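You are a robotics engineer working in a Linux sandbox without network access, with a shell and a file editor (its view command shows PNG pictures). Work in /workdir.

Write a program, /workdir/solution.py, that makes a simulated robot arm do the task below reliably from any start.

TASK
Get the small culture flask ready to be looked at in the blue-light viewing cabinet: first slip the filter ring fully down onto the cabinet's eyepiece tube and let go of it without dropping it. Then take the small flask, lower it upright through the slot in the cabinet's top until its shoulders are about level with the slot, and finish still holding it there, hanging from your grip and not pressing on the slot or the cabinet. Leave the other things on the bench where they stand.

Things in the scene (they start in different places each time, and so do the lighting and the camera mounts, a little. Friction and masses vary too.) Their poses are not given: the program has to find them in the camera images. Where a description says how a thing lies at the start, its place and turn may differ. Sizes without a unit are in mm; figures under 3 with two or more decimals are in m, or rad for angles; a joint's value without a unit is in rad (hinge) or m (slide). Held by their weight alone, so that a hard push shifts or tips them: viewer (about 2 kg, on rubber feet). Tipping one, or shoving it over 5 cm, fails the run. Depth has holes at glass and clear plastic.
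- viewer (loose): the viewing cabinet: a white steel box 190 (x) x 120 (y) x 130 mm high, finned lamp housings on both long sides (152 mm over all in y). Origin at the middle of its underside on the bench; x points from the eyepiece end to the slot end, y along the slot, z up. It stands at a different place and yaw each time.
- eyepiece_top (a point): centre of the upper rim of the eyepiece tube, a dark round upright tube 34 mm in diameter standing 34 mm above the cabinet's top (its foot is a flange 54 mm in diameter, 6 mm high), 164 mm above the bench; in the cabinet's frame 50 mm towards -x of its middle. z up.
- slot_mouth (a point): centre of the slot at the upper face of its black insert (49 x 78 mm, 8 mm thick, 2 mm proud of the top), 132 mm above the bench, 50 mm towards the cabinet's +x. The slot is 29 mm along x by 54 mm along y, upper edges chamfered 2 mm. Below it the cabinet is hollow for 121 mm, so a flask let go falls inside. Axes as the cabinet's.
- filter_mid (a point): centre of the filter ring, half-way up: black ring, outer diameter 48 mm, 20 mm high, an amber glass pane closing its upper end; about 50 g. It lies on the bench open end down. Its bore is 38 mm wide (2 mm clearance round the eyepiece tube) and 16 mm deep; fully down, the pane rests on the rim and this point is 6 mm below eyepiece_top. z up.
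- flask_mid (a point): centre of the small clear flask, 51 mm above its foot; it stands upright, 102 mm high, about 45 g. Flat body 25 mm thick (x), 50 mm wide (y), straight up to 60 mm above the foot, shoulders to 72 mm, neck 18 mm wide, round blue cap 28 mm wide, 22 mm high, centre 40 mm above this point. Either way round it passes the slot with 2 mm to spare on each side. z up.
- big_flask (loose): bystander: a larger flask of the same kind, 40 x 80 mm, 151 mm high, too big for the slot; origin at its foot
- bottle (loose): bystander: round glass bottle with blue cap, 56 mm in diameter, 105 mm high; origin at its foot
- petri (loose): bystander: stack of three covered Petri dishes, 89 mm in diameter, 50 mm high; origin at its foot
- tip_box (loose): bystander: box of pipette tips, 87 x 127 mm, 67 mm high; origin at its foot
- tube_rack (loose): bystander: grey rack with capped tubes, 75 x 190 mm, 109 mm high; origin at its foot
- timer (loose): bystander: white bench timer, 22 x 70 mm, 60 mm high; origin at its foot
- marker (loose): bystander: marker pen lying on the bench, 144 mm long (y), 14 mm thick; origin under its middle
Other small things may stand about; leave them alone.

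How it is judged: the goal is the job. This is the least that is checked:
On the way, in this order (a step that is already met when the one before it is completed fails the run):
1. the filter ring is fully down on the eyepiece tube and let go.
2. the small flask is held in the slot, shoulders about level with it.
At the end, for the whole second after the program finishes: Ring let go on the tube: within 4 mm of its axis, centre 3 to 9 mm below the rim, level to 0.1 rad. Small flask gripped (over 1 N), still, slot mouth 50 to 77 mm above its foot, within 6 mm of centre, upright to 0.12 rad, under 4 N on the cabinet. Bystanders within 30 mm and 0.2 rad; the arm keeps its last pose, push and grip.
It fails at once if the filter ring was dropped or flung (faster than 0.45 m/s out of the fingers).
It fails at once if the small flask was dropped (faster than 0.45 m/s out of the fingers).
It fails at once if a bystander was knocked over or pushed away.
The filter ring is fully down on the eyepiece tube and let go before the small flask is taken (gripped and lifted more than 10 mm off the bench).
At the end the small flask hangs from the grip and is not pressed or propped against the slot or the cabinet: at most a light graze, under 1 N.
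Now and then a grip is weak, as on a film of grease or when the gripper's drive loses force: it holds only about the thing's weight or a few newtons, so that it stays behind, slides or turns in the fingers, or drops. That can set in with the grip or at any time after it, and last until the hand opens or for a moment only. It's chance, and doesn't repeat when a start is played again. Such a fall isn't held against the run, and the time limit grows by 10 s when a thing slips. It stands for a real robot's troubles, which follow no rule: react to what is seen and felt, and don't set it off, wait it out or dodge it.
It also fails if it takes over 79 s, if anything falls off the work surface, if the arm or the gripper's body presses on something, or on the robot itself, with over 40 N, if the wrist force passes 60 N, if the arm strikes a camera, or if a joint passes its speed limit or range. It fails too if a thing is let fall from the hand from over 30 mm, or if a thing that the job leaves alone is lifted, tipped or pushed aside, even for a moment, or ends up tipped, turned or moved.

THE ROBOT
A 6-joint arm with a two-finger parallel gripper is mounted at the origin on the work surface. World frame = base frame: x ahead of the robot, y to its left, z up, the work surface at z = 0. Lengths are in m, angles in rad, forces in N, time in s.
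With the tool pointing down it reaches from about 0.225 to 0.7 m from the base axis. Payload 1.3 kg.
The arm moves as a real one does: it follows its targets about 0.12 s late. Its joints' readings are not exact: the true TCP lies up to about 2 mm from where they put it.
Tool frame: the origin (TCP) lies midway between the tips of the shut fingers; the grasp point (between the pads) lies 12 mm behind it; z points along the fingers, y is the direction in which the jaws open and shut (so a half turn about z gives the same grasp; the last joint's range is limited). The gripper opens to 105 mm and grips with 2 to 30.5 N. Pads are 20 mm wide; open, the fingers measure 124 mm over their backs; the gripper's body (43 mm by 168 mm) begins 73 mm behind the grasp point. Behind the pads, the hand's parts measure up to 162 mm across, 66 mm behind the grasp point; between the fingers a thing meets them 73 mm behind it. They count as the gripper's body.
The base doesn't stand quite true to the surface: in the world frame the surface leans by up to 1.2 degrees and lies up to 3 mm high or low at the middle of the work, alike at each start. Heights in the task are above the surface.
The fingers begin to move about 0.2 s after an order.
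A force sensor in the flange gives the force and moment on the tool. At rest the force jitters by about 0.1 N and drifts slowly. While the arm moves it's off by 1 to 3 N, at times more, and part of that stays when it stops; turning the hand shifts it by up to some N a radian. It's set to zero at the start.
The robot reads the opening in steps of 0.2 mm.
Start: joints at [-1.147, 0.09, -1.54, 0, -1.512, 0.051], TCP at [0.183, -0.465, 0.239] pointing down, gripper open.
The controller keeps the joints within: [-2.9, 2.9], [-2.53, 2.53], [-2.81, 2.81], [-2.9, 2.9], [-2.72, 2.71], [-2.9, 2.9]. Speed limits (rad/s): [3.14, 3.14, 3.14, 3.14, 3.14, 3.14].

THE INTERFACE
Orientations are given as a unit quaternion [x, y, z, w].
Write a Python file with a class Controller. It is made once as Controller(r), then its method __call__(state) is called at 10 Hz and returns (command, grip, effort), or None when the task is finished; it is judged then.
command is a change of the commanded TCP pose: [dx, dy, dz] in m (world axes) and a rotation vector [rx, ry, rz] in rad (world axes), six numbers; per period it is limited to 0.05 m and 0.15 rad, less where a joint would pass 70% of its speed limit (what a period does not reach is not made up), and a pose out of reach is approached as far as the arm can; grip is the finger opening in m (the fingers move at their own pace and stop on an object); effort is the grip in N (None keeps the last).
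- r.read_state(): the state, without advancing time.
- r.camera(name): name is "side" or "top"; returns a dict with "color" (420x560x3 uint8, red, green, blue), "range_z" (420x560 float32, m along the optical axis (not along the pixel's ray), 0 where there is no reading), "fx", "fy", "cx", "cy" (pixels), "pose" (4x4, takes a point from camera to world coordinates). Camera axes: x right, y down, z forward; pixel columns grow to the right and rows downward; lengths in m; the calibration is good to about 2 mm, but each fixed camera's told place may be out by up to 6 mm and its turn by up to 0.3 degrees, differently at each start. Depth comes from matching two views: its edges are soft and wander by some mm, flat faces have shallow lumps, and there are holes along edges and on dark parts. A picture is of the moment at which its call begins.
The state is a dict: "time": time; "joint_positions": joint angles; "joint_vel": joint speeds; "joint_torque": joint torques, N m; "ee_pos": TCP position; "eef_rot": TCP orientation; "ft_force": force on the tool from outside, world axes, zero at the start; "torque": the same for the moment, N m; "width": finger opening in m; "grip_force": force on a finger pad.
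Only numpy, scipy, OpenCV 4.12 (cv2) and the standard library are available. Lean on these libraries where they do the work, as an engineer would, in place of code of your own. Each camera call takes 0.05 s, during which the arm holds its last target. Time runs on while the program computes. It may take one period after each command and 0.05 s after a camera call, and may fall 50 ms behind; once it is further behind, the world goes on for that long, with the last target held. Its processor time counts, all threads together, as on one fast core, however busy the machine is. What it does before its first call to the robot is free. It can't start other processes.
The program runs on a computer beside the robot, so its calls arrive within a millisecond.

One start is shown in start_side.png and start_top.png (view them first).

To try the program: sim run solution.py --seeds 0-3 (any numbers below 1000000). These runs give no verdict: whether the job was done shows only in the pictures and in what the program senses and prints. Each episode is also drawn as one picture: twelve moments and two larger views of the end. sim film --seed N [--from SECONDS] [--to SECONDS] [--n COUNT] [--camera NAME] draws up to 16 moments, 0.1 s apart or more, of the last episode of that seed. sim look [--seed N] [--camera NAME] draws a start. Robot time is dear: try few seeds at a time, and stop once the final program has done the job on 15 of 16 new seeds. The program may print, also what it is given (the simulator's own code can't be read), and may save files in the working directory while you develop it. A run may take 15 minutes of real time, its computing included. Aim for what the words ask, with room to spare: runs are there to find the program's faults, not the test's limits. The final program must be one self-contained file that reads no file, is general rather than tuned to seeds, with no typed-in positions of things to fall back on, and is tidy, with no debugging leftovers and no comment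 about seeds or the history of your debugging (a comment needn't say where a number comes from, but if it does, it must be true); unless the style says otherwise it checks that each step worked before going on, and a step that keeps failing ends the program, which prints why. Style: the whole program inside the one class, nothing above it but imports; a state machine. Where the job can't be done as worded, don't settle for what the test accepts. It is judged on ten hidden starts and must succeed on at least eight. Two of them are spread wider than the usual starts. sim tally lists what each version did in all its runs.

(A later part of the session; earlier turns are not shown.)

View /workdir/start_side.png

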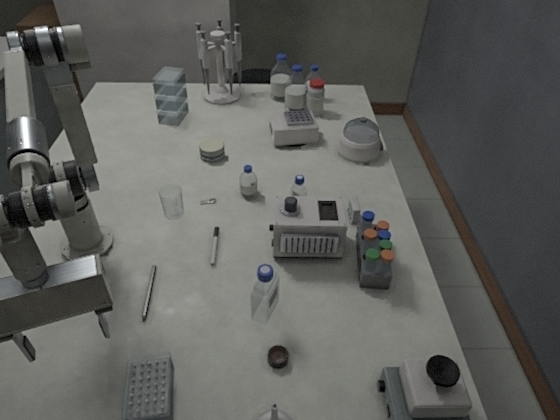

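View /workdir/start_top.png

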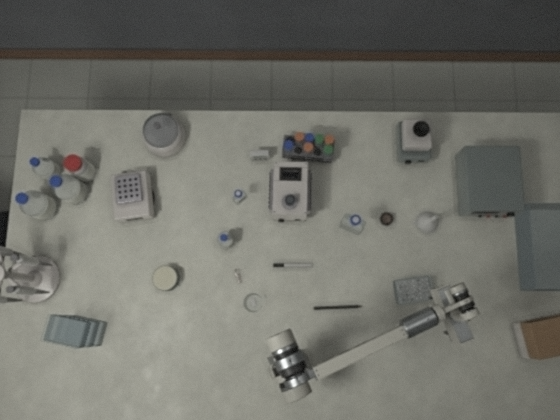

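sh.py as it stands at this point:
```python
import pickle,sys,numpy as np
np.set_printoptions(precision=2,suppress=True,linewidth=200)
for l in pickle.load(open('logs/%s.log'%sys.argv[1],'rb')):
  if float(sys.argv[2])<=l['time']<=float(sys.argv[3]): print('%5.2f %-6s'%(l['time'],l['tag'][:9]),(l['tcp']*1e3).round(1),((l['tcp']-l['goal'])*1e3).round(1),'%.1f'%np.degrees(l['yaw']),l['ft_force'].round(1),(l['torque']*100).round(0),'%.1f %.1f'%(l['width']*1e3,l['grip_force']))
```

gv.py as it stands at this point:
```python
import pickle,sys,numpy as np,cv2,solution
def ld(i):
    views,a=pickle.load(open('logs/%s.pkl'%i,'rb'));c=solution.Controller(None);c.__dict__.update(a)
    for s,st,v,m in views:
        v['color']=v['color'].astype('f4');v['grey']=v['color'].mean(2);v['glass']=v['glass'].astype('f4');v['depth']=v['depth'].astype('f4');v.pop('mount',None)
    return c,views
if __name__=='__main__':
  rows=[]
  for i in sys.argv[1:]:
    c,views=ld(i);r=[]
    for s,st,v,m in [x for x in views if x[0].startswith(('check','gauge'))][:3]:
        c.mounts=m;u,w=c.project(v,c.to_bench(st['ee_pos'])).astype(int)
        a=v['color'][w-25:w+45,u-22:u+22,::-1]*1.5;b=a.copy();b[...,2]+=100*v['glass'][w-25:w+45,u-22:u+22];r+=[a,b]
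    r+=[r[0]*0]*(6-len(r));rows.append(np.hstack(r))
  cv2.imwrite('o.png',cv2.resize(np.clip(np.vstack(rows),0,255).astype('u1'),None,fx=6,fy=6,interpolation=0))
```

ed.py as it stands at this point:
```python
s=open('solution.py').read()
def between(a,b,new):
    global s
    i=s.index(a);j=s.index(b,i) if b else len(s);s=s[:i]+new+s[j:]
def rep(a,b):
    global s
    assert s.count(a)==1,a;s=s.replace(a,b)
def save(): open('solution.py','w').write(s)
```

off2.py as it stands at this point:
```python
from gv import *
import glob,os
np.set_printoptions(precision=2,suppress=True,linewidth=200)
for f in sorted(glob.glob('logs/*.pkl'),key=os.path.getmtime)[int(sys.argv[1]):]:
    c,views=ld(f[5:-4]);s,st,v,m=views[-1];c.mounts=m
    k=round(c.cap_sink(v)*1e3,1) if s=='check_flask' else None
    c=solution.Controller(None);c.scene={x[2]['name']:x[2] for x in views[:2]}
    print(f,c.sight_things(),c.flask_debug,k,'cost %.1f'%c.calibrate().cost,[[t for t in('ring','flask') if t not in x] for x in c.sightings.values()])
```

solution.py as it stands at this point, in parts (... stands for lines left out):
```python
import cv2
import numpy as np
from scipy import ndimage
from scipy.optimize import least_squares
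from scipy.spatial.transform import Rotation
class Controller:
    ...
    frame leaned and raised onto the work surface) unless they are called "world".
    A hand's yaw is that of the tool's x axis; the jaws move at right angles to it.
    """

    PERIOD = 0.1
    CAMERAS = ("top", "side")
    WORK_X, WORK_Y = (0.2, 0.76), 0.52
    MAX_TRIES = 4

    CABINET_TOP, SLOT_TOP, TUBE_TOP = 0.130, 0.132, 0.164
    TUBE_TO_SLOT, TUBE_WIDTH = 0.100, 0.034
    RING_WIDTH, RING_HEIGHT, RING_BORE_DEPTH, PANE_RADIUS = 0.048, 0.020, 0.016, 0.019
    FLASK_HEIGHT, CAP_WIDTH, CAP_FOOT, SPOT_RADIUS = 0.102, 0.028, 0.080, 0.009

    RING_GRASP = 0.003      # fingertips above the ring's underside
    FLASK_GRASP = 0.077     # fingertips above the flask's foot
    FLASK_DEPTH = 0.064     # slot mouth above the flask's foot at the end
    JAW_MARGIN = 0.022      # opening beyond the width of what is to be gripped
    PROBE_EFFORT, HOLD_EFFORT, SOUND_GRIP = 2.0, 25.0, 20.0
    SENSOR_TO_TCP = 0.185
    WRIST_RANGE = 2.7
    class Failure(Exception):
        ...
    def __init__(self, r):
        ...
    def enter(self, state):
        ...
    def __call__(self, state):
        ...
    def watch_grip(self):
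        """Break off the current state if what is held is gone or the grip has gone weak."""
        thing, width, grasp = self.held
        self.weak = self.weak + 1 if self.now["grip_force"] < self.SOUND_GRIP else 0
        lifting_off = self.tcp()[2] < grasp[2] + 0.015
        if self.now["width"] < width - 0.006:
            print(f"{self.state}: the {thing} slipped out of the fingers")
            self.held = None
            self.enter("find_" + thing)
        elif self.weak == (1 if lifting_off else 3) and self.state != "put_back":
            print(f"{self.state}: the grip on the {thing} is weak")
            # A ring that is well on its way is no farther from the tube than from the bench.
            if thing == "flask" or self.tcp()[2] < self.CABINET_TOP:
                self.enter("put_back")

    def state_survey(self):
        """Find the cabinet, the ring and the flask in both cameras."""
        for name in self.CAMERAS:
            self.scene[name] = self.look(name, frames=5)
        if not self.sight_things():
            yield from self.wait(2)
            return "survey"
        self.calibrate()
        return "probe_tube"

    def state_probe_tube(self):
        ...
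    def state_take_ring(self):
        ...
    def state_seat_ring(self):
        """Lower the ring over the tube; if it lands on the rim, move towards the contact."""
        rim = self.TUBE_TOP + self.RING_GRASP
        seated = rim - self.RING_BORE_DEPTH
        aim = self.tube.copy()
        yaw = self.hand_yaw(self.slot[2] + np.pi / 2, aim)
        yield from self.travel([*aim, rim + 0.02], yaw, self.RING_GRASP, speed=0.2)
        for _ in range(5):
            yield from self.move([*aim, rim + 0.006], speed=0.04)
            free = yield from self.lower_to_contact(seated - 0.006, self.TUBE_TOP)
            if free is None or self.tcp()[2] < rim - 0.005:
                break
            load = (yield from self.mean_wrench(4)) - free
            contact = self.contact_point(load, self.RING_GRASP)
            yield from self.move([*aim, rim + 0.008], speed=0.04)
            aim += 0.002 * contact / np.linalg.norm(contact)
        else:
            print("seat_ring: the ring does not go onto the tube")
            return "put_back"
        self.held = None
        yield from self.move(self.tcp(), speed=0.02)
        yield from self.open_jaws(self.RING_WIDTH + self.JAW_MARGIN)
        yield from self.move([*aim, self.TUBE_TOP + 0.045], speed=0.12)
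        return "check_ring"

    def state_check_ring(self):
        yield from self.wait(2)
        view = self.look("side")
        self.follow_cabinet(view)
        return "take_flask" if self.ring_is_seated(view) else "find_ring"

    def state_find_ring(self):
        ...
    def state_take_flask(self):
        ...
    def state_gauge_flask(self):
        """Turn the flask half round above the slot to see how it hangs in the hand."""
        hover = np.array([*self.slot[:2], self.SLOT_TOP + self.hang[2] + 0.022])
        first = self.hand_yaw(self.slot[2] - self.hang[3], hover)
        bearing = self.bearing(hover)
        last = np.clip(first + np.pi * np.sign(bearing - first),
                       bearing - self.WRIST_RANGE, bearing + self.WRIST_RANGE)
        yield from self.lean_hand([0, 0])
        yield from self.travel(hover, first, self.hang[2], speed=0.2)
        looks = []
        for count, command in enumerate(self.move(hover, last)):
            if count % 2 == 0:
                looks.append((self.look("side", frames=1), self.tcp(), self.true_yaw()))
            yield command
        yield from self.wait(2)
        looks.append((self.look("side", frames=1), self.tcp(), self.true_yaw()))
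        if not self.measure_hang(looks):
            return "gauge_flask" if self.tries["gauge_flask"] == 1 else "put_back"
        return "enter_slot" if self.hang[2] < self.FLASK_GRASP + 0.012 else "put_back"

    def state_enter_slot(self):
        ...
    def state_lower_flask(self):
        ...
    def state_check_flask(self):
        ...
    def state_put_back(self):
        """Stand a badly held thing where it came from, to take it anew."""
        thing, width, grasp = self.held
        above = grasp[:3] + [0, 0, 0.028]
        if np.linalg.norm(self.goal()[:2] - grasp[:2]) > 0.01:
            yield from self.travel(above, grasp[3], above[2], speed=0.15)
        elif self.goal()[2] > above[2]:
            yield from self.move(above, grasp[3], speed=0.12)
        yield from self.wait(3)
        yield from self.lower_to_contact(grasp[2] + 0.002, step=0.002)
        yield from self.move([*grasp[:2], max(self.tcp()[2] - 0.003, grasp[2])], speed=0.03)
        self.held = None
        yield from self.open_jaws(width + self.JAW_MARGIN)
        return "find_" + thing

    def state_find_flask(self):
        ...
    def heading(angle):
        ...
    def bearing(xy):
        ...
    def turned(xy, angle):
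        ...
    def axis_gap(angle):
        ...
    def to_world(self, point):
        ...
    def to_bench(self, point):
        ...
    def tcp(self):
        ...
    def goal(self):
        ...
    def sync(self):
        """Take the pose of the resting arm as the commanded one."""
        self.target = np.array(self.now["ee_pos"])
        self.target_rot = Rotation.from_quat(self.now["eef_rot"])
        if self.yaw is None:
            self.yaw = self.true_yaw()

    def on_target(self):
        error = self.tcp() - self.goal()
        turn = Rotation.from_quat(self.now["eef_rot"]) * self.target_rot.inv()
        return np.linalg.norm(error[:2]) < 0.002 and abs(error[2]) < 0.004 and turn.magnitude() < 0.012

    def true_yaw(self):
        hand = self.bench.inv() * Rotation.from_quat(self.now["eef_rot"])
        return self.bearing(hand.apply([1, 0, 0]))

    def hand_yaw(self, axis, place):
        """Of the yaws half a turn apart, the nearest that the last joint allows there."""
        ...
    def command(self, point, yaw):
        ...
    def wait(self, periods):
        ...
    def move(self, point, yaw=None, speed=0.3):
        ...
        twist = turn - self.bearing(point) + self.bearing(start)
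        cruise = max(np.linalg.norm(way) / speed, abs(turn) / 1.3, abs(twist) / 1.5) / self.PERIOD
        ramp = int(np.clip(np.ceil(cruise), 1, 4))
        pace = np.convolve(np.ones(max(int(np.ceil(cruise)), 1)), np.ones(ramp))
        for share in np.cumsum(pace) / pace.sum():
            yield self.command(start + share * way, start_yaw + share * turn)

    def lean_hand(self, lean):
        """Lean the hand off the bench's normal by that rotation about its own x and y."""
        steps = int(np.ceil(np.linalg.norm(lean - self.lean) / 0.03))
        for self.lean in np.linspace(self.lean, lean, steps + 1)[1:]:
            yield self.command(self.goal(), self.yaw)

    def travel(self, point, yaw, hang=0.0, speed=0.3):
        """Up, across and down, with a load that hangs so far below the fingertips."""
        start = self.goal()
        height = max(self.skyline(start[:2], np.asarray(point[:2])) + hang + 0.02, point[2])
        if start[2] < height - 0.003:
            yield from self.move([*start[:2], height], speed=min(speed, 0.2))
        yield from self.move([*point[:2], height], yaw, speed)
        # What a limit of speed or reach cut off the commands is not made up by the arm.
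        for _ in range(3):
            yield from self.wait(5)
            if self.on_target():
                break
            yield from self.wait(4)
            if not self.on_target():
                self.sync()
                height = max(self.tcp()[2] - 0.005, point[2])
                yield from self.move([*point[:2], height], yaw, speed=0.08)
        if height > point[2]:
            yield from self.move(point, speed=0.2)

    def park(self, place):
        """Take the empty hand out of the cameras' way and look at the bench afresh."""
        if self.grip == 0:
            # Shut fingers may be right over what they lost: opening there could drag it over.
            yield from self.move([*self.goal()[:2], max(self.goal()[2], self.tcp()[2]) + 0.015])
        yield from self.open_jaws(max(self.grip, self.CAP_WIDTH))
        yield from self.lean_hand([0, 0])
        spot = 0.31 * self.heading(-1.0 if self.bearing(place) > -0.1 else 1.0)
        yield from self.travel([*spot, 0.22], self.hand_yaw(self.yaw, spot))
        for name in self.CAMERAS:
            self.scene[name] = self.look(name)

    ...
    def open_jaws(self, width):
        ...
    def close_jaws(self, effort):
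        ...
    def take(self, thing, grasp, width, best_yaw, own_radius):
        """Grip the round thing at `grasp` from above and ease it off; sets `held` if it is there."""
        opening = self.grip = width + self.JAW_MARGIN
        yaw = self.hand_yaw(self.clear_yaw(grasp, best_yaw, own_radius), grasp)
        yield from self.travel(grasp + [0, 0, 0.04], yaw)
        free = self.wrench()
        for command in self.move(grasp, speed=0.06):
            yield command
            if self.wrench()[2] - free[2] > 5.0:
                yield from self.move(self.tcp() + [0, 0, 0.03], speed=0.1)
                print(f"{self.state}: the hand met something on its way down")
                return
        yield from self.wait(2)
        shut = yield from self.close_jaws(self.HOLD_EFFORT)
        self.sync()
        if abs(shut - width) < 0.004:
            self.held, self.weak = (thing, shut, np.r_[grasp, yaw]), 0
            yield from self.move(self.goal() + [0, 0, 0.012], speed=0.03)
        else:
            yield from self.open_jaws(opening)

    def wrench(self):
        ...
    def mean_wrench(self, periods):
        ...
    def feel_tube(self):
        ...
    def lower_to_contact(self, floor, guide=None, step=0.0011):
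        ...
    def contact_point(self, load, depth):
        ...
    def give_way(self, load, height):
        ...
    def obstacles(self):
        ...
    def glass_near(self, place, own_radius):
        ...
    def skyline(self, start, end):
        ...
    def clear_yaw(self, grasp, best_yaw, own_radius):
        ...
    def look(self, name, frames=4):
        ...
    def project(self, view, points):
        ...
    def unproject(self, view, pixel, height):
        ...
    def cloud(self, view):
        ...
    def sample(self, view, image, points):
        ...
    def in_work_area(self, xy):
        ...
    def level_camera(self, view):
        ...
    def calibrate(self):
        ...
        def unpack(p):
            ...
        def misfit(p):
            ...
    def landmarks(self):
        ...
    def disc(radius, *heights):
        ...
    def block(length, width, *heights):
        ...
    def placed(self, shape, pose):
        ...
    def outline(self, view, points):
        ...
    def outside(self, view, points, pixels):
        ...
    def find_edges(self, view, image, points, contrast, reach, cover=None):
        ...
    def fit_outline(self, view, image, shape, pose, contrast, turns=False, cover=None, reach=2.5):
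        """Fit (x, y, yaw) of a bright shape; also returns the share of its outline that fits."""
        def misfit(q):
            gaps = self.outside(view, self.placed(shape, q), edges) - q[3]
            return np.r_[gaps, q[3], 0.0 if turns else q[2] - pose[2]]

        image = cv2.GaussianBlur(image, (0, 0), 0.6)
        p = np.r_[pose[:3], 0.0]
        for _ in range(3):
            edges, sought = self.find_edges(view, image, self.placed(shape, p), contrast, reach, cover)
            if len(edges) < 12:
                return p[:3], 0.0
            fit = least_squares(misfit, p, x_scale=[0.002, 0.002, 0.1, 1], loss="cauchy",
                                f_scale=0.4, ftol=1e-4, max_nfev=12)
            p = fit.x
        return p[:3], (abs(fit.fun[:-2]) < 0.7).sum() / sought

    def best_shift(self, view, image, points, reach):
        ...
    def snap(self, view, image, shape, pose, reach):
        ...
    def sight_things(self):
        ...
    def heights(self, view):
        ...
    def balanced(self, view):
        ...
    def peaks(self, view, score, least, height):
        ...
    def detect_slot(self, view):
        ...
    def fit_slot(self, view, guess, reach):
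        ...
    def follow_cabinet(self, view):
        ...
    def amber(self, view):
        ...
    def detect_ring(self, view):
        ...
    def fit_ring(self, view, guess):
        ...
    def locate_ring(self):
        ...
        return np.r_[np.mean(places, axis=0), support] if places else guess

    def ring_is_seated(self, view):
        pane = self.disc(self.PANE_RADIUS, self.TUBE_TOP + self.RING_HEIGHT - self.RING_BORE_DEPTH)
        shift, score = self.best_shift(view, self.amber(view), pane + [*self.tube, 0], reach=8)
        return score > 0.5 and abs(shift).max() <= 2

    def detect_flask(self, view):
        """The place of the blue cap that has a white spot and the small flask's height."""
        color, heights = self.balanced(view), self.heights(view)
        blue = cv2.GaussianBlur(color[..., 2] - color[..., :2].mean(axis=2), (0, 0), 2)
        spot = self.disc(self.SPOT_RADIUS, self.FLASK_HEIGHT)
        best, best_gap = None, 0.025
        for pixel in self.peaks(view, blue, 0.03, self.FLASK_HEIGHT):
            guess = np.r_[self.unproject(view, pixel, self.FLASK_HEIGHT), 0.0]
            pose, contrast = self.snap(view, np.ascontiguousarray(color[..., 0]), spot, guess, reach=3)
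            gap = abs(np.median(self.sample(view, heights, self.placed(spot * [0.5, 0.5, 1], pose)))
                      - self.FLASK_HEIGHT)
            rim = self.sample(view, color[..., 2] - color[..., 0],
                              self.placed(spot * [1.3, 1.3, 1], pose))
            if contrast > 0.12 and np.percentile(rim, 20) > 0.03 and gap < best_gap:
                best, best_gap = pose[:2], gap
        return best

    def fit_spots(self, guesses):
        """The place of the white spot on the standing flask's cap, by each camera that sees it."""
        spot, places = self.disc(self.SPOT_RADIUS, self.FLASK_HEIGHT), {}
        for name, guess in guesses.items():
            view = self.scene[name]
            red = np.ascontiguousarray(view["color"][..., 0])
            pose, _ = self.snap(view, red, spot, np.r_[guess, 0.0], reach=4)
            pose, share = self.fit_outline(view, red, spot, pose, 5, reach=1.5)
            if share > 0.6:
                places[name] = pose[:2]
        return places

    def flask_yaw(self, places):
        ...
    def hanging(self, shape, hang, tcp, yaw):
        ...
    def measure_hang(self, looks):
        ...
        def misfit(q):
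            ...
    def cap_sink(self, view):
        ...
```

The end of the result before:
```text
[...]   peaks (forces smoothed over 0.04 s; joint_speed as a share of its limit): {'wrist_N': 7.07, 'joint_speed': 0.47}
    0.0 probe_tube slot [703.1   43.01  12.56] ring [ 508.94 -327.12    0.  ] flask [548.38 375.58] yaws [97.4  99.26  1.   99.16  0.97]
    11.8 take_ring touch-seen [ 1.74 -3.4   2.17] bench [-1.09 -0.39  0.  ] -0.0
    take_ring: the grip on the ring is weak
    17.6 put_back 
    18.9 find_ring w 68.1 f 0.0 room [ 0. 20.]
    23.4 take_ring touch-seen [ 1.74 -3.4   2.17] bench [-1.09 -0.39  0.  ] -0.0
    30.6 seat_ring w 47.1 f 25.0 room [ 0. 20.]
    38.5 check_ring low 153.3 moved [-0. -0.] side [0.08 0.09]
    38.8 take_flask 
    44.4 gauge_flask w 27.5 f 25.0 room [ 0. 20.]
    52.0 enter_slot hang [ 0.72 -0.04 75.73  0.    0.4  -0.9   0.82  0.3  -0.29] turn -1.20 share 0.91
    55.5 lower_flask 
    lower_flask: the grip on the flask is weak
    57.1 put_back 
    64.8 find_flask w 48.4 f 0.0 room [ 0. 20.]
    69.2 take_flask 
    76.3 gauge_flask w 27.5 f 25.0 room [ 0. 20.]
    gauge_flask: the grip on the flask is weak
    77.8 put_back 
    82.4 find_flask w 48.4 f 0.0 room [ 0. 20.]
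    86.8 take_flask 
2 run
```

```bash
cd /workdir; python3 sh.py 826493859 61.5 65.6; sim film --seed 13 --from 62.5 --to 68.3 --n 12 --camera side
```

View /workdir/pics/part_1_13.png

```text
61.59 put_back [ 350.5 -235.5  212.6] [-0.3  0.1 41.8] 10.8 [ 2.6 -2.6 -1. ] [-1.  1.  9.] 27.5 25.0
61.69 put_back [ 350.6 -235.5  194. ] [-0.2  0.1 42. ] 10.8 [ 0.6 -2.9  1. ] [0. 2. 9.] 27.5 25.0
61.79 put_back [ 350.7 -235.6  175.2] [-0.1  0.  42. ] 10.8 [ 2.1 -4.1  0.1] [-1.  1. 11.] 27.5 25.0
61.89 put_back [ 350.8 -235.7  156.5] [ 0.  -0.1 37.4] 10.8 [ 2.2 -2.8 -1.1] [-0.  1. 10.] 27.5 25.0
61.99 put_back [ 350.7 -235.6  138.2] [-0.1  0.  28.5] 10.8 [ 0.9 -3.2  0.4] [ 0.  2. 10.] 27.5 25.0
62.09 put_back [ 350.5 -235.4  123.5] [-0.3  0.2 18.5] 10.8 [ 2.4 -3.3 -0.7] [1. 3. 9.] 27.5 25.0
62.19 put_back [ 350.5 -235.5  113.2] [-0.3  0.1  8.2] 10.8 [ 2.2 -2.6 -0.3] [ 0.  2. 12.] 27.5 25.0
62.29 put_back [ 350.6 -235.5  107.3] [-0.2  0.1  2.3] 10.8 [ 1.5 -3.3 -0.6] [ 0.  2. 11.] 27.5 25.0
62.39 put_back [ 350.8 -235.6  105.9] [0.  0.  0.9] 10.8 [ 1.9 -3.4 -0.3] [ 1.  1. 11.] 27.5 25.0
62.49 put_back [ 350.9 -235.6  105.5] [ 0.1 -0.   2.5] 10.8 [ 1.7 -3.1 -0.4] [-0.  2. 12.] 27.5 25.0
62.59 put_back [ 351.  -235.7  105.2] [ 0.2 -0.1  4.2] 10.8 [ 1.9 -3.  -0.3] [ 1.  1. 11.] 27.5 25.0
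62.69 put_back [ 351.2 -235.8  103.7] [ 0.4 -0.2  4.7] 10.8 [ 1.9 -3.4  0.2] [-1.  1. 10.] 27.5 25.0
62.79 put_back [ 351.  -235.6  101.4] [ 0.1 -0.   4.4] 10.8 [ 1.9 -2.8 -0.5] [-1.  1. 11.] 27.5 25.0
62.89 put_back [ 350.9 -235.5   99.2] [0.  0.1 4.2] 10.8 [ 2.2 -3.   0.1] [-0.  2. 10.] 27.5 25.0
62.99 put_back [ 350.8 -235.5   97.1] [-0.   0.1  4.1] 10.8 [ 1.9 -3.1 -0.4] [-1.  1. 10.] 27.5 25.0
63.09 put_back [ 350.8 -235.6   95.1] [-0.   0.   4.1] 10.8 [ 1.7 -3.3 -0.6] [-0. -0. 10.] 27.5 25.0
63.19 put_back [ 350.8 -235.6   93.1] [-0.1  0.   4.1] 10.8 [ 1.7 -3.3 -0.6] [-0.  0. 11.] 27.5 25.0
63.29 put_back [ 350.8 -235.6   91.1] [-0.1  0.   4.1] 10.8 [ 1.8 -3.  -0.7] [ 1. -0. 10.] 27.5 25.0
63.39 put_back [ 350.8 -235.6   89.1] [-0.   0.   4.1] 10.8 [ 1.9 -3.  -0.7] [-0.  1. 10.] 27.5 25.0
63.49 put_back [ 350.8 -235.6   87.1] [-0.   0.   4.1] 10.8 [ 1.6 -3.4 -0.7] [ 0. -1. 10.] 27.5 25.0
63.59 put_back [ 350.8 -235.5   85.1] [-0.   0.1  4.1] 10.8 [ 2.2 -3.2 -0.7] [-0.  0. 11.] 27.5 25.0
63.69 put_back [ 350.8 -235.5   83.1] [-0.   0.1  4.1] 10.8 [ 2.1 -3.8 -0.5] [ 0.  0. 11.] 27.5 25.0
63.79 put_back [ 350.8 -235.5   81.1] [-0.   0.1  4.1] 10.8 [ 1.8 -3.  -0.1] [-1.  1. 10.] 27.5 25.0
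63.89 put_back [ 350.8 -235.5   79.1] [-0.   0.1  4.1] 10.8 [ 2.  -2.5 -0.3] [ 0.  0. 10.] 27.5 25.0
63.99 put_back [ 350.8 -235.5   77.1] [-0.   0.1  0.1] 10.8 [ 1.5 -2.8 -0.3] [-0.  1.  9.] 27.5 25.0
64.09 put_back [ 351.3 -235.8   77. ] [ 0.4 -0.2 -0. ] 10.8 [ 0.9 -2.5  6.8] [19. 23. 10.] 27.5 25.0
64.19 put_back [ 351.2 -235.8   76.9] [ 0.4 -0.2 -0.1] 10.8 [ 0.9 -2.3  6.9] [19. 24. 10.] 27.5 25.0
64.29 put_back [ 351.2 -235.8   77. ] [ 0.4 -0.2 -0. ] 10.8 [ 0.8 -2.2  6.8] [19. 25. 10.] 27.5 25.0
64.39 put_back [ 350.8 -235.6   76.4] [-0.   0.  -0.6] 10.8 [ 1.7 -2.9  0.3] [-0.  2. 10.] 41.5 0.0
64.49 find_flas [ 350.8 -235.6   76.4] [ 0.   0.  -0.6] 10.8 [ 2.  -3.1  0.4] [0. 0. 8.] 48.4 0.0
64.59 find_flas [ 350.7 -235.8   76.5] [-0.1 -0.2 -5. ] 10.8 [ 2.1 -3.   0.5] [-0. -1. 10.] 49.4 0.0
64.69 find_flas [ 349.7 -236.1   76. ] [ -1.1  -0.5 -14.4] 10.8 [ 1.7 -3.4 -0.2] [ 0. -0. 11.] 49.6 0.0
64.79 find_flas [ 348.1 -235.    78. ] [ -2.7   0.6 -25.8] 10.8 [ 2.4 -2.8 -0.9] [-1. -1. 10.] 49.6 0.0
64.89 find_flas [ 347.4 -234.2   86. ] [ -3.4   1.4 -35.7] 10.8 [ 2.4 -2.9 -1. ] [ 1. -0. 11.] 49.6 0.0
64.99 find_flas [ 348.7 -234.8  100.7] [ -2.1   0.8 -38.9] 10.8 [ 3.4 -4.1 -0.2] [ 0.  0. 10.] 49.6 0.0
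65.09 find_flas [ 349.4 -235.1  118.2] [ -1.4   0.5 -39.2] 10.8 [ 2.7 -3.9  0.8] [ 1. -1. 10.] 49.6 0.0
65.19 find_flas [ 349.7 -235.3  136.2] [ -1.2   0.3 -39.1] 10.8 [ 3.3 -2.9 -0.4] [-1.  0. 11.] 49.6 0.0
65.29 find_flas [ 349.7 -235.4  154.2] [ -1.1   0.2 -39. ] 10.8 [ 2.2 -3.2  0.6] [0. 0. 9.] 49.6 0.0
65.39 find_flas [ 349.8 -235.4  172.1] [ -1.    0.2 -34.5] 10.8 [ 1.9 -2.6 -1. ] [ 1. -1.  9.] 49.6 0.0
65.49 find_flas [ 350.  -235.6  189.5] [ -0.8   0.  -26.1] 10.8 [ 1.5 -3.   0.8] [ 1. -2. 11.] 49.6 0.0
65.59 find_flas [ 350.2 -235.7  203.5] [ -0.6  -0.1 -16.5] 10.8 [ 1.8 -4.5 -0.5] [ 0. -1. 11.] 49.6 0.0
picture: /workdir/pics/part_1_13.png
```

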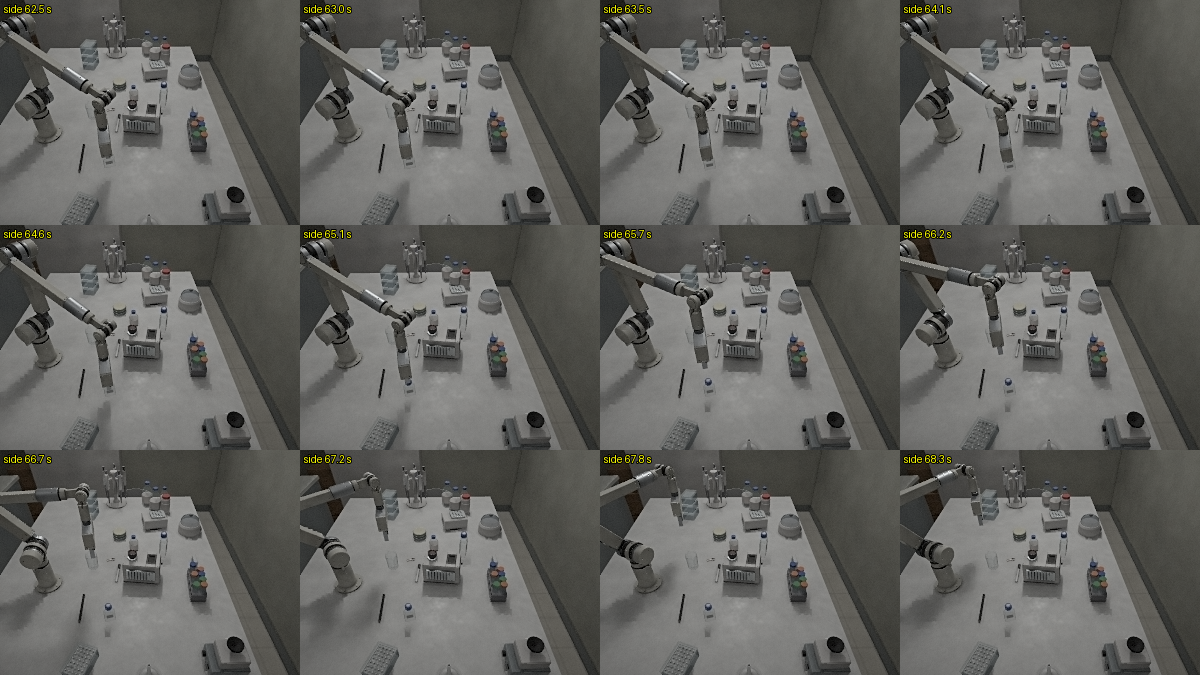

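```bash
cd /workdir; cat > off3.py <<'E'
from gv import *
import glob,os
np.set_printoptions(precision=2,suppress=True,linewidth=200)
seen=set()
for f in sorted(glob.glob('logs/*.pkl'),key=os.path.getmtime)[4:]:
  c,views=ld(f[5:-4])
  for s,st,view,m in views:
    if view['name']!='top':continue
    self=solution.Controller(None)
    if s=='survey': self.level_camera(view)
    else: self.mounts=m
    color, heights = self.balanced(view), self.heights(view)
    blue = cv2.GaussianBlur(color[..., 2] - color[..., :2].mean(axis=2), (0, 0), 2)
    spot = self.disc(self.SPOT_RADIUS, self.FLASK_HEIGHT);o=[]
    for pixel in self.peaks(view, blue, 0.02, self.FLASK_HEIGHT):
        guess = np.r_[self.unproject(view, pixel, self.FLASK_HEIGHT), 0.0]
        pose, contrast = self.snap(view, np.ascontiguousarray(color[..., 0]), spot, guess, reach=3)
        gap = np.median(self.sample(view, heights, self.placed(spot * [0.5, 0.5, 1], pose)))- self.FLASK_HEIGHT
        rim = self.sample(view, color[..., 2] - color[..., 0],self.placed(spot * [1.3, 1.3, 1], pose))
        o.append((np.linalg.norm(guess[:2]-c.flask[:2])<.02,'[b%.2f c%.2f r%.2f g%.0f]'%(blue[pixel[1],pixel[0]],contrast,np.percentile(rim,20),gap*1e3)))
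    print(f[5:9],s[:6],*[x for t,x in o if t],'|',*[x for t,x in o if not t])
E
python3 off3.py
```

```text
5268 survey [b0.09 c0.22 r0.07 g-8] | [b0.18 c0.04 r0.01 g-101] [b0.10 c0.31 r0.11 g39] [b0.03 c0.04 r0.03 g-43] [b0.03 c0.07 r0.02 g-45]
4201 survey [b0.09 c0.22 r0.07 g-6] | [b0.26 c0.05 r0.10 g2] [b0.17 c0.05 r0.03 g-102] [b0.13 c0.36 r0.11 g49] [b0.03 c0.06 r0.03 g-54] [b0.03 c0.09 r0.03 g-57] [b0.02 c0.06 r0.03 g-102]
4074 survey [b0.09 c0.32 r0.07 g-11] | [b0.17 c0.07 r0.02 g-102] [b0.11 c0.39 r0.11 g52] [b0.03 c0.09 r0.02 g-52] [b0.03 c0.06 r0.02 g-81] [b0.03 c0.07 r0.03 g-102] [b0.02 c0.18 r0.01 g31] [b0.02 c0.11 r0.02 g28] [b0.02 c0.27 r0.01 g20] [b0.02 c0.09 r0.02 g24] [b0.02 c0.24 r0.01 g-21] [b0.02 c0.23 r0.01 g28] [b0.02 c0.11 r0.02 g-102] [b0.02 c0.08 r0.01 g-102]
5750 survey [b0.08 c0.26 r0.06 g-7] | [b0.17 c0.04 r0.01 g-102] [b0.10 c0.36 r0.09 g48]
7239 survey [b0.10 c0.22 r0.07 g-21] | [b0.26 c0.04 r0.13 g-8] [b0.19 c0.01 r0.00 g-91] [b0.12 c0.42 r0.13 g46] [b0.03 c0.07 r0.01 g-55] [b0.02 c0.09 r0.02 g-102] [b0.02 c0.12 r0.02 g-102] [b0.02 c0.06 r0.02 g-102]
8978 survey [b0.10 c0.25 r0.09 g-6] | [b0.20 c0.03 r0.02 g-93] [b0.14 c0.37 r0.12 g43] [b0.03 c0.05 r0.03 g-102] [b0.03 c0.08 r0.03 g-47] [b0.03 c0.08 r0.02 g-102] [b0.02 c0.05 r0.03 g-102] [b0.02 c0.07 r0.03 g-102]
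8759 survey [b0.06 c0.20 r0.04 g-18] | [b0.15 c0.03 r0.00 g-93] [b0.10 c0.33 r0.08 g41] [b0.02 c0.04 r0.02 g-57]
2355 survey [b0.09 c0.20 r0.06 g-10] | [b0.17 c0.02 r0.03 g-96] [b0.12 c0.43 r0.09 g48] [b0.04 c0.14 r0.01 g-47] [b0.03 c0.06 r0.03 g-102] [b0.03 c0.06 r0.02 g-79] [b0.03 c0.09 r0.03 g-47] [b0.02 c0.05 r0.02 g-98] [b0.02 c0.10 r0.02 g-102]
1850 survey [b0.10 c0.29 r0.08 g-16] | [b0.19 c0.06 r0.01 g-92] [b0.13 c0.44 r0.13 g45] [b0.03 c0.12 r0.02 g-56] [b0.03 c0.09 r0.02 g-45] [b0.03 c0.07 r0.02 g-102] [b0.02 c0.18 r0.02 g-102] [b0.02 c0.10 r0.02 g-102]
4830 survey [b0.11 c0.21 r0.07 g-14] | [b0.18 c0.03 r0.01 g-92] [b0.14 c0.35 r0.12 g44] [b0.03 c0.06 r0.03 g-54] [b0.03 c0.08 r0.03 g-46] [b0.03 c0.07 r0.03 g-102] [b0.03 c0.03 r0.03 g32] [b0.03 c0.04 r0.03 g-102] [b0.03 c0.05 r0.03 g-102] [b0.03 c0.06 r0.03 g-102] [b0.03 c0.19 r0.02 g18] [b0.03 c0.04 r0.03 g-102] [b0.02 c0.17 r0.02 g23] [b0.02 c0.12 r0.02 g23] [b0.02 c0.05 r0.02 g-66] [b0.02 c0.05 r0.02 g-56] [b0.02 c0.12 r0.02 g-49] [b0.02 c0.14 r0.01 g27] [b0.02 c0.19 r0.01 g20]
6296 survey [b0.12 c0.17 r0.10 g-13] | [b0.23 c0.02 r0.01 g-88] [b0.13 c0.32 r0.14 g46] [b0.04 c0.07 r0.04 g-50] [b0.04 c0.12 r0.02 g-48] [b0.03 c0.14 r0.01 g26] [b0.03 c0.20 r0.02 g26] [b0.03 c0.14 r0.01 g25] [b0.03 c0.17 r0.01 g31] [b0.03 c0.19 r0.01 g31] [b0.03 c0.10 r0.02 g30] [b0.03 c0.07 r0.03 g-102] [b0.03 c0.04 r0.03 g33] [b0.03 c0.21 r0.01 g22] [b0.02 c0.05 r0.02 g-61] [b0.02 c0.06 r0.01 g-41] [b0.02 c0.07 r0.01 g-62]
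3284 survey [b0.10 c0.22 r0.06 g-4] | [b0.20 c0.05 r0.02 g-102] [b0.14 c0.39 r0.11 g49] [b0.05 c0.04 r0.04 g-43] [b0.05 c0.07 r0.02 g-44] [b0.04 c0.05 r0.03 g-54] [b0.04 c0.21 r0.02 g24] [b0.04 c0.09 r0.03 g30] [b0.04 c0.19 r0.03 g22] [b0.03 c0.10 r0.02 g30] [b0.03 c0.17 r0.02 g33] [b0.03 c0.13 r0.02 g20] [b0.03 c0.13 r0.02 g33] [b0.03 c0.10 r0.03 g-102] [b0.03 c0.06 r0.03 g-102] [b0.03 c0.15 r0.01 g23] [b0.03 c0.06 r0.03 g-102] [b0.03 c0.06 r0.03 g-102] [b0.03 c0.06 r0.03 g-102] [b0.03 c0.08 r0.03 g-102] [b0.03 c0.08 r0.02 g-93] [b0.02 c0.10 r0.01 g-49]
3284 find_f [b0.10 c0.22 r0.05 g-5] | [b0.20 c0.06 r0.02 g-102] [b0.14 c0.41 r0.11 g50] [b0.07 c0.12 r0.03 g302] [b0.05 c0.07 r0.04 g-45] [b0.04 c0.02 r0.04 g286] [b0.04 c0.05 r0.03 g-86] [b0.04 c0.07 r0.04 g-102] [b0.04 c0.16 r0.02 g28] [b0.04 c0.10 r0.03 g-102] [b0.04 c0.11 r0.02 g29] [b0.04 c0.10 r0.02 g30] [b0.04 c0.21 r0.01 g9] [b0.04 c0.18 r0.01 g15] [b0.04 c0.20 r0.03 g21] [b0.04 c0.08 r0.03 g-102] [b0.03 c0.07 r0.03 g-102] [b0.03 c0.16 r0.02 g36] [b0.03 c0.06 r0.03 g-102] [b0.02 c0.10 r0.01 g-49]
8491 survey [b0.08 c0.21 r0.06 g-9] | [b0.19 c0.02 r0.02 g-94] [b0.11 c0.38 r0.11 g49] [b0.02 c0.07 r0.03 g-102]
7228 survey [b0.09 c0.24 r0.07 g-9] | [b0.17 c0.02 r0.01 g-101] [b0.11 c0.29 r0.10 g43]
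6635 survey [b0.08 c0.22 r0.06 g-22] | [b0.16 c0.01 r0.01 g-93] [b0.11 c0.35 r0.10 g51] [b0.02 c0.04 r0.02 g-102]
6635 find_r [b0.08 c0.22 r0.06 g-61] | [b0.16 c0.00 r0.01 g-92] [b0.11 c0.35 r0.10 g49] [b0.03 c0.03 r0.02 g283] [b0.02 c0.04 r0.02 g-102]
6635 find_f | [b0.16 c0.00 r0.00 g-92] [b0.14 c0.03 r0.01 g-92] [b0.11 c0.35 r0.10 g52]
8264 survey [b0.08 c0.22 r0.06 g-22] | [b0.16 c0.01 r0.01 g-93] [b0.11 c0.35 r0.10 g51] [b0.02 c0.04 r0.02 g-102]
8264 find_r [b0.08 c0.21 r0.06 g-26] | [b0.16 c0.00 r0.01 g-92] [b0.11 c0.35 r0.10 g51] [b0.04 c0.02 r0.02 g277] [b0.02 c0.04 r0.02 g-102]
8264 find_f [b0.07 c0.19 r0.06 g-27] | [b0.16 c0.00 r0.01 g-93] [b0.11 c0.35 r0.10 g52]
8962 survey [b0.08 c0.21 r0.06 g-9] | [b0.19 c0.02 r0.02 g-94] [b0.11 c0.38 r0.11 g49] [b0.02 c0.07 r0.03 g-102]
8962 find_r [b0.09 c0.21 r0.06 g-5] | [b0.19 c0.02 r0.02 g-93] [b0.11 c0.38 r0.11 g48] [b0.02 c0.06 r0.02 g-102]
8962 find_f [b0.08 c0.21 r0.07 g-2] | [b0.19 c0.02 r0.02 g-94] [b0.11 c0.38 r0.11 g49]
```

```bash
cd /workdir; python3 - <<'E'
s=open('off3.py').read()
i=s.index("    blue = cv2");j=s.index("    print(f[5")
s=s[:i]+'''    tint = color[..., 2] - color[..., :2].mean(axis=2)
    blue = cv2.GaussianBlur(tint, (0, 0), 2)-cv2.GaussianBlur(tint, (0, 0), 6)
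    spot = self.disc(self.SPOT_RADIUS, self.FLASK_HEIGHT);o=[];red=np.ascontiguousarray(color[..., 0])
    for pixel in self.peaks(view, blue, 0.012, self.FLASK_HEIGHT):
        guess = np.r_[self.unproject(view, pixel, self.FLASK_HEIGHT), 0.0]
        pose, contrast = self.snap(view, red, spot, guess, reach=3)
        if contrast<.06: continue
        pose,sh=self.fit_outline(view,red,spot,pose,.03,reach=1.5)
        gap = np.max(self.sample(view, heights, self.placed(spot * [0.5, 0.5, 1], pose)))- self.FLASK_HEIGHT
        rs=np.arange(.006,.022,.0005);prof=[self.sample(view,red,self.placed(self.disc(r,.102),pose)).mean() for r in rs]
        o.append((np.linalg.norm(guess[:2]-c.flask[:2])<.02,'[b%.3f c%.2f s%.2f R%.1f g%.0f]'%(blue[pixel[1],pixel[0]],contrast,sh,rs[np.argmin(prof)]*1e3,gap*1e3)))
'''+s[j:]
open('off3.py','w').write(s)
E
python3 off3.py
```

```text
5268 survey [b0.059 c0.22 s1.00 R11.5 g-3] | [b0.055 c0.31 s1.00 R15.0 g41] [b0.015 c0.09 s0.26 R17.0 g-50] [b0.013 c0.08 s0.42 R15.5 g-95] [b0.012 c0.06 s0.89 R13.5 g-102]
4201 survey [b0.056 c0.22 s1.00 R12.0 g2] | [b0.072 c0.36 s1.00 R15.5 g51] [b0.023 c0.07 s0.66 R12.5 g-48] [b0.023 c0.09 s0.76 R15.0 g-50] [b0.015 c0.09 s0.57 R14.5 g-55]
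4074 survey [b0.058 c0.32 s1.00 R12.0 g-2] | [b0.118 c0.07 s0.72 R17.5 g-86] [b0.061 c0.39 s1.00 R16.0 g54] [b0.023 c0.08 s0.54 R21.5 g-43] [b0.022 c0.10 s0.73 R15.0 g-35] [b0.013 c0.08 s0.71 R17.0 g-50]
5750 survey [b0.054 c0.26 s1.00 R12.0 g-4] | [b0.061 c0.36 s1.00 R15.5 g52] [b0.013 c0.07 s0.36 R21.5 g-49] [b0.013 c0.08 s0.28 R19.0 g-96] [b0.013 c0.10 s0.33 R20.5 g-102]
7239 survey [b0.063 c0.22 s1.00 R11.5 g-8] | [b0.064 c0.42 s1.00 R15.0 g51] [b0.014 c0.06 s0.43 R16.0 g-52] [b0.013 c0.12 s0.31 R21.5 g-104]
8978 survey [b0.066 c0.25 s1.00 R12.0 g-1] | [b0.078 c0.37 s1.00 R16.0 g45] [b0.013 c0.08 s0.71 R19.5 g-46]
8759 survey [b0.037 c0.20 s1.00 R12.0 g-5] | [b0.058 c0.33 s1.00 R15.5 g45]
2355 survey [b0.058 c0.20 s1.00 R11.5 g-4] | [b0.068 c0.43 s1.00 R15.0 g49] [b0.025 c0.07 s0.74 R13.5 g-42] [b0.022 c0.09 s0.86 R16.0 g-40] [b0.019 c0.14 s0.78 R14.0 g-41] [b0.015 c0.15 s1.00 R13.5 g29]
1850 survey [b0.065 c0.29 s1.00 R12.0 g-2] | [b0.135 c0.06 s0.72 R16.5 g-89] [b0.070 c0.44 s1.00 R16.0 g47] [b0.021 c0.07 s0.82 R13.5 g-102] [b0.018 c0.12 s0.61 R21.5 g-50] [b0.018 c0.09 s0.66 R16.0 g-43]
4830 survey [b0.070 c0.21 s1.00 R11.5 g-7] | [b0.080 c0.35 s1.00 R15.5 g50] [b0.014 c0.17 s0.88 R21.5 g-45] [b0.014 c0.08 s0.53 R15.0 g-39] [b0.014 c0.12 s0.71 R21.0 g-46] [b0.012 c0.06 s0.63 R17.5 g-102]
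6296 survey [b0.076 c0.17 s1.00 R12.0 g-8] | [b0.069 c0.32 s1.00 R15.5 g49] [b0.017 c0.12 s0.78 R14.0 g-45] [b0.016 c0.06 s0.58 R13.5 g-49] [b0.013 c0.20 s0.84 R21.5 g30] [b0.012 c0.17 s0.70 R21.5 g27]
3284 survey [b0.067 c0.22 s1.00 R11.5 g1] | [b0.073 c0.39 s1.00 R15.0 g53] [b0.018 c0.06 s0.44 R16.0 g-40] [b0.016 c0.08 s0.61 R18.0 g-89] [b0.015 c0.19 s0.81 R21.5 g24] [b0.015 c0.13 s0.80 R20.5 g-48] [b0.015 c0.20 s0.74 R21.5 g24] [b0.014 c0.17 s0.71 R21.5 g34] [b0.014 c0.13 s0.50 R21.5 g38] [b0.013 c0.10 s0.64 R18.5 g-102] [b0.013 c0.11 s0.56 R21.5 g-21] [b0.013 c0.06 s0.53 R16.5 g-102] [b0.012 c0.06 s0.53 R17.5 g-102]
3284 find_f [b0.067 c0.22 s1.00 R12.0 g1] | [b0.132 c0.06 s0.46 R14.5 g-101] [b0.077 c0.41 s1.00 R15.0 g56] [b0.037 c0.12 s0.47 R9.5 g397] [b0.018 c0.07 s0.52 R16.5 g-44] [b0.017 c0.16 s0.69 R21.0 g38] [b0.016 c0.07 s0.56 R16.5 g-44] [b0.016 c0.14 s0.79 R21.0 g-51] [b0.016 c0.11 s0.81 R21.5 g-45] [b0.015 c0.19 s0.82 R21.5 g22] [b0.015 c0.18 s0.69 R21.5 g22] [b0.014 c0.18 s0.78 R21.5 g34] [b0.014 c0.08 s0.56 R21.5 g30] [b0.014 c0.10 s0.66 R18.5 g-102] [b0.013 c0.10 s0.38 R21.5 g34] [b0.013 c0.07 s0.68 R15.0 g-102] [b0.013 c0.11 s0.57 R21.5 g-24] [b0.013 c0.13 s0.31 R21.5 g28] [b0.012 c0.07 s0.58 R14.0 g-102]
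8491 survey [b0.055 c0.21 s1.00 R12.0 g0] | [b0.059 c0.38 s1.00 R15.0 g53] [b0.019 c0.07 s0.62 R13.0 g-102]
7228 survey [b0.056 c0.24 s1.00 R12.0 g-6] | [b0.060 c0.29 s1.00 R16.0 g44]
6635 survey [b0.050 c0.22 s1.00 R11.5 g-12] | [b0.061 c0.35 s1.00 R15.5 g54]
6635 find_r [b0.049 c0.22 s1.00 R11.5 g-12] | [b0.061 c0.35 s1.00 R15.5 g52]
6635 find_f | [b0.061 c0.35 s1.00 R15.5 g56]
8264 survey [b0.050 c0.22 s1.00 R11.5 g-12] | [b0.061 c0.35 s1.00 R15.5 g54]
8264 find_r [b0.050 c0.21 s1.00 R11.5 g-11] | [b0.061 c0.35 s1.00 R15.5 g55]
8264 find_f [b0.048 c0.19 s1.00 R11.5 g-10] | [b0.061 c0.35 s1.00 R15.5 g54]
8962 survey [b0.055 c0.21 s1.00 R12.0 g0] | [b0.059 c0.38 s1.00 R15.0 g53] [b0.019 c0.07 s0.62 R13.0 g-102]
8962 find_r [b0.054 c0.21 s1.00 R12.0 g1] | [b0.058 c0.38 s1.00 R15.0 g54] [b0.019 c0.06 s0.63 R13.5 g-102]
8962 find_f [b0.055 c0.21 s1.00 R12.0 g3] | [b0.059 c0.38 s1.00 R15.0 g52]
```

```bash
cd /workdir; python3 - <<'E'
from ed import *
between("    def detect_flask","    def fit_spots",'''    def detect_flask(self, view):
        """The place of the blue cap with a white spot that is not as wide or high as the big one."""
        color, heights = self.balanced(view), self.heights(view)
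        red, tint = np.ascontiguousarray(color[..., 0]), color[..., 2] - color[..., :2].mean(axis=2)
        blue = cv2.GaussianBlur(tint, (0, 0), 2) - cv2.GaussianBlur(tint, (0, 0), 6)
        spot = self.disc(self.SPOT_RADIUS, self.FLASK_HEIGHT)
        radii = np.arange(0.006, 0.022, 0.0005)
        for pixel in self.peaks(view, blue, 0.02, self.FLASK_HEIGHT):
            guess = np.r_[self.unproject(view, pixel, self.FLASK_HEIGHT), 0.0]
            pose, contrast = self.snap(view, red, spot, guess, reach=3)
            if contrast < 0.09:
                continue
            pose, share = self.fit_outline(view, red, spot, pose, 0.03, reach=1.5)
            rings = [self.sample(view, red, self.placed(self.disc(radius, self.FLASK_HEIGHT), pose))
                     for radius in radii]
            darkest = radii[np.argmin(np.mean(rings, axis=1))]
            height = self.sample(view, heights, self.placed(spot * [0.5, 0.5, 1], pose)).max()
            if share > 0.85 and darkest < self.CAP_WIDTH / 2 and height < self.FLASK_HEIGHT + 0.022:
                return pose[:2]
        return None

''')
between("            # A ring that is well","    def state_survey",'''            # Over the cabinet, a ring is nearer the tube than the bench, and a flask
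            # drawn back out of the slot could be stripped from the fingers.
            if thing == "ring":
                worthwhile = self.tcp()[2] < self.CABINET_TOP
            else:
                worthwhile = (self.state not in ("lower_flask", "check_flask")
                              and self.now["time"] < self.LAST_PUT_BACK)
            if lifting_off or worthwhile:
                self.enter("put_back")

''')
rep("    MAX_TRIES = 4\n","    MAX_TRIES = 4\n    LAST_PUT_BACK = 53.0    # after this there is no time to carry the flask back and return\n")
rep('''        return "find_" + thing
''','''        yield from self.lean_hand([0, 0])
        return "take_" + thing
''')
rep('''        yaw = self.hand_yaw(self.clear_yaw(grasp, best_yaw, own_radius), grasp)
        yield from self.travel(grasp + [0, 0, 0.04], yaw)
''','''        if np.linalg.norm(self.goal() - grasp) > 0.03:
            yaw = self.hand_yaw(self.clear_yaw(grasp, best_yaw, own_radius), grasp)
            yield from self.travel(grasp + [0, 0, 0.04], yaw)
''')
rep("np.r_[grasp, yaw]), 0","np.r_[grasp, self.yaw]), 0")
between("        for _ in range(3):\n            yield from self.wait(5)","        if height > point[2]",'''        for _ in range(3):
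            if (yield from self.arrive()):
                break
            self.sync()
            height = max(self.tcp()[2] - 0.005, point[2])
            yield from self.move([*point[:2], height], yaw, speed=0.08)
        else:
            raise self.Failure("the place is out of reach")
''')
between("    def on_target","    def true_yaw","")
rep('''    def lean_hand(self''','''    def arrive(self):
        """Wait for the arm to catch up with its target; says whether it does."""
        for _ in range(10):
            yield np.zeros(6)
            error = self.tcp() - self.goal()
            turn = Rotation.from_quat(self.now["eef_rot"]) * self.target_rot.inv()
            if np.linalg.norm(error[:2]) < 0.002 and abs(error[2]) < 0.005 and turn.magnitude() < 0.012:
                return True
        return False

    def lean_hand(self''')
save()
E
sed -i 's/< 21/< 26/' wrap.txt; python3 off2.py 4 | tail -20; sed -i "s/(s.state == 'lower_flask' and s.tries\['lower_flask'\] == 1 and s.tcp()\[2\] < .17)/(s.state == 'gauge_flask' and s.tries['gauge_flask'] == 1 and np.linalg.norm(s.tcp()[:2]-s.slot[:2]) < .05)/" inj.txt
cat solution.py wrap.txt inj.txt > dev.py; sim run dev.py --seeds 13 | grep -v -e drawn -e printed:
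cat > inj2.txt <<'E'

_B2 = Controller
class Controller(_B2):
    def state_seat_ring(s):
        if s.tries['seat_ring'] > 1: return (yield from super().state_seat_ring())
        # leave the ring on the cabinet's top between tube and slot, as after a slip
        aim = s.tube + .056*s.heading(s.slot[2]); yaw = s.hand_yaw(s.slot[2], aim)
        yield from s.travel([*aim, .19], yaw, .003, speed=.2)
        yield from s.move([*aim, .143], speed=.05); yield from s.lower_to_contact(.128)
        s.held = None; yield from s.open_jaws(.07); yield from s.move([*aim, .21], speed=.1)
        return 'check_ring'
E
cat solution.py wrap.txt inj2.txt | sed "s/if state == 'check_ring':/if state == 'check_ring' and s.tries['seat_ring'] > 1:/" > dev2.py; sim run dev2.py --seeds 16 | grep -v -e drawn -e printed:
```

```text
logs/526899844.pkl True [120.32 118.84   0.98 118.81   0.97] -4.5 cost 9.1 [[], []]
logs/420135747.pkl True [160.43 161.44   0.99 161.8    0.98] -1.5 cost 10.5 [[], []]
logs/407465400.pkl True [45.84 49.62  0.99 49.97  0.95] -7.0 cost 4.8 [[], []]
logs/575007100.pkl True [40.11 45.13  0.95 40.1   0.96] -14.5 cost 4.4 [[], []]
logs/723957887.pkl True [177.62 178.54   0.97 178.32   0.95] -1.5 cost 3.2 [[], []]
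logs/897837696.pkl True [74.48 74.21  1.   72.27  0.99] -1.5 cost 2.3 [[], []]
logs/875918461.pkl True [51.57 56.66  0.98 56.2   0.96] -4.0 cost 5.6 [[], []]
logs/235518327.pkl True [11.46 11.82  0.97  8.99  0.9 ] -4.0 cost 2.7 [[], []]
logs/185037574.pkl True [160.43 159.21   1.   160.38   1.  ] 0.0 cost 2.4 [[], ['ring']]
logs/483021078.pkl True [120.32 119.81   0.98 120.68   0.95] -5.0 cost 4.4 [[], []]
logs/629621296.pkl True [160.43 157.39   0.98 164.6    0.8 ] -2.5 cost 3.5 [[], []]
logs/328439135.pkl True [80.21 80.45  1.   78.91  0.96] -3.0 cost 4.7 [[], []]
logs/849104240.pkl True [97.4  99.25  1.   99.14  0.97] -2.0 cost 4.7 [[], []]
logs/722828613.pkl True [114.59 111.26   0.96 109.13   0.95] 2.0 cost 3.0 [[], []]
logs/663502681.pkl True [ 97.4  100.76   1.   100.81   0.92] None cost 4.4 [[], []]
logs/826493859.pkl True [ 97.4  100.76   1.   100.81   0.92] None cost 4.4 [[], []]
logs/896208517.pkl True [97.4  99.25  1.   99.14  0.97] None cost 4.7 [[], []]
seed 13: ran (59.38 s, 0.33 s of it while the program computed)
  peaks (forces smoothed over 0.04 s; joint_speed as a share of its limit): {'wrist_N': 6.62, 'joint_speed': 0.39}
    0.0 probe_tube slot [552.95  37.8   -8.34] ring [ 574.84 -276.78    0.  ] flask [ 350.14 -232.57] yaws [ 97.4  100.77   1.   100.81   0.92]
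    11.6 take_ring touch-seen [ 0.59 -3.18 -0.65] bench [-0.94 -0.17  0.  ] 0.1
    take_ring: the grip on the ring is weak
    16.8 put_back 
    18.2 take_ring touch-seen [ 0.59 -3.18 -0.65] bench [-0.94 -0.17  0.  ] 0.1
    19.7 seat_ring w 47.1 f 25.0 room [ 0. 20.]
    27.3 check_ring low 151.7 moved [-0.2   0.02] side [0.07 0.09]
    27.5 take_flask 
    32.4 gauge_flask w 27.5 f 25.0 room [ 0. 20.]
    gauge_flask: the grip on the flask is weak
    35.7 put_back 
    42.2 take_flask 
    43.7 gauge_flask w 27.5 f 25.0 room [ 0. 20.]
    51.0 enter_slot hang [ 0.53  0.3  76.88  0.    0.37  0.3   0.5   0.19 -0.29] turn -0.84 share 0.91
    54.5 lower_flask 
    57.1 check_flask 
    Done: the ring is seated and the flask hangs in the slot.
    57.9 end id 571292573 min grip 5.0 max load [0.09 0.06 0.09] last [ 0.28 -0.03  0.33 -0.    0.01  0.01] -1.5
    weak [(16.8, 5.0), (35.5, 5.0), (35.6, 5.0), (35.7, 5.0)]
1 run
seed 16: ran (58.77 s, 0.62 s of it while the program computed)
  peaks (forces smoothed over 0.04 s; joint_speed as a share of its limit): {'wrist_N': 5.64, 'joint_speed': 0.46}
    0.0 probe_tube slot [616.01  51.12  -4.85] ring [462.2  277.97   0.  ] flask [ 564.52 -296.91] yaws [63.03 62.89  1.   61.12  0.96]
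    11.8 take_ring touch-seen [0.06 2.78 1.57] bench [-0.94 -0.36  0.  ] 0.1
    17.0 seat_ring w 47.1 f 25.0 room [15.   19.48]
    23.8 check_ring 
    24.0 find_ring w 69.9 f 0.0 room [15.   19.48]
    26.6 take_ring touch-seen [0.06 2.78 1.57] bench [-0.94 -0.36  0.  ] 0.1
    32.4 seat_ring w 46.6 f 25.0 room [-45.    -1.58]
    37.6 check_ring low 159.8 moved [0.26 0.27] side [0.11 0.04]
    37.8 take_flask 
    43.2 gauge_flask w 27.5 f 25.0 room [ 0. 20.]
    50.3 enter_slot hang [-1.32 -0.01 75.77  0.   -0.63 -0.64  0.53  0.14 -0.18] turn 0.18 share 0.78
    53.9 lower_flask 
    56.5 check_flask 
    Done: the ring is seated and the flask hangs in the slot.
    57.3 end id 404234216 min grip 24.9 max load [0.12 0.16 0.11] last [-0.19 -0.09  0.38  0.   -0.   -0.  ] -2.0
    weak []
1 run
```

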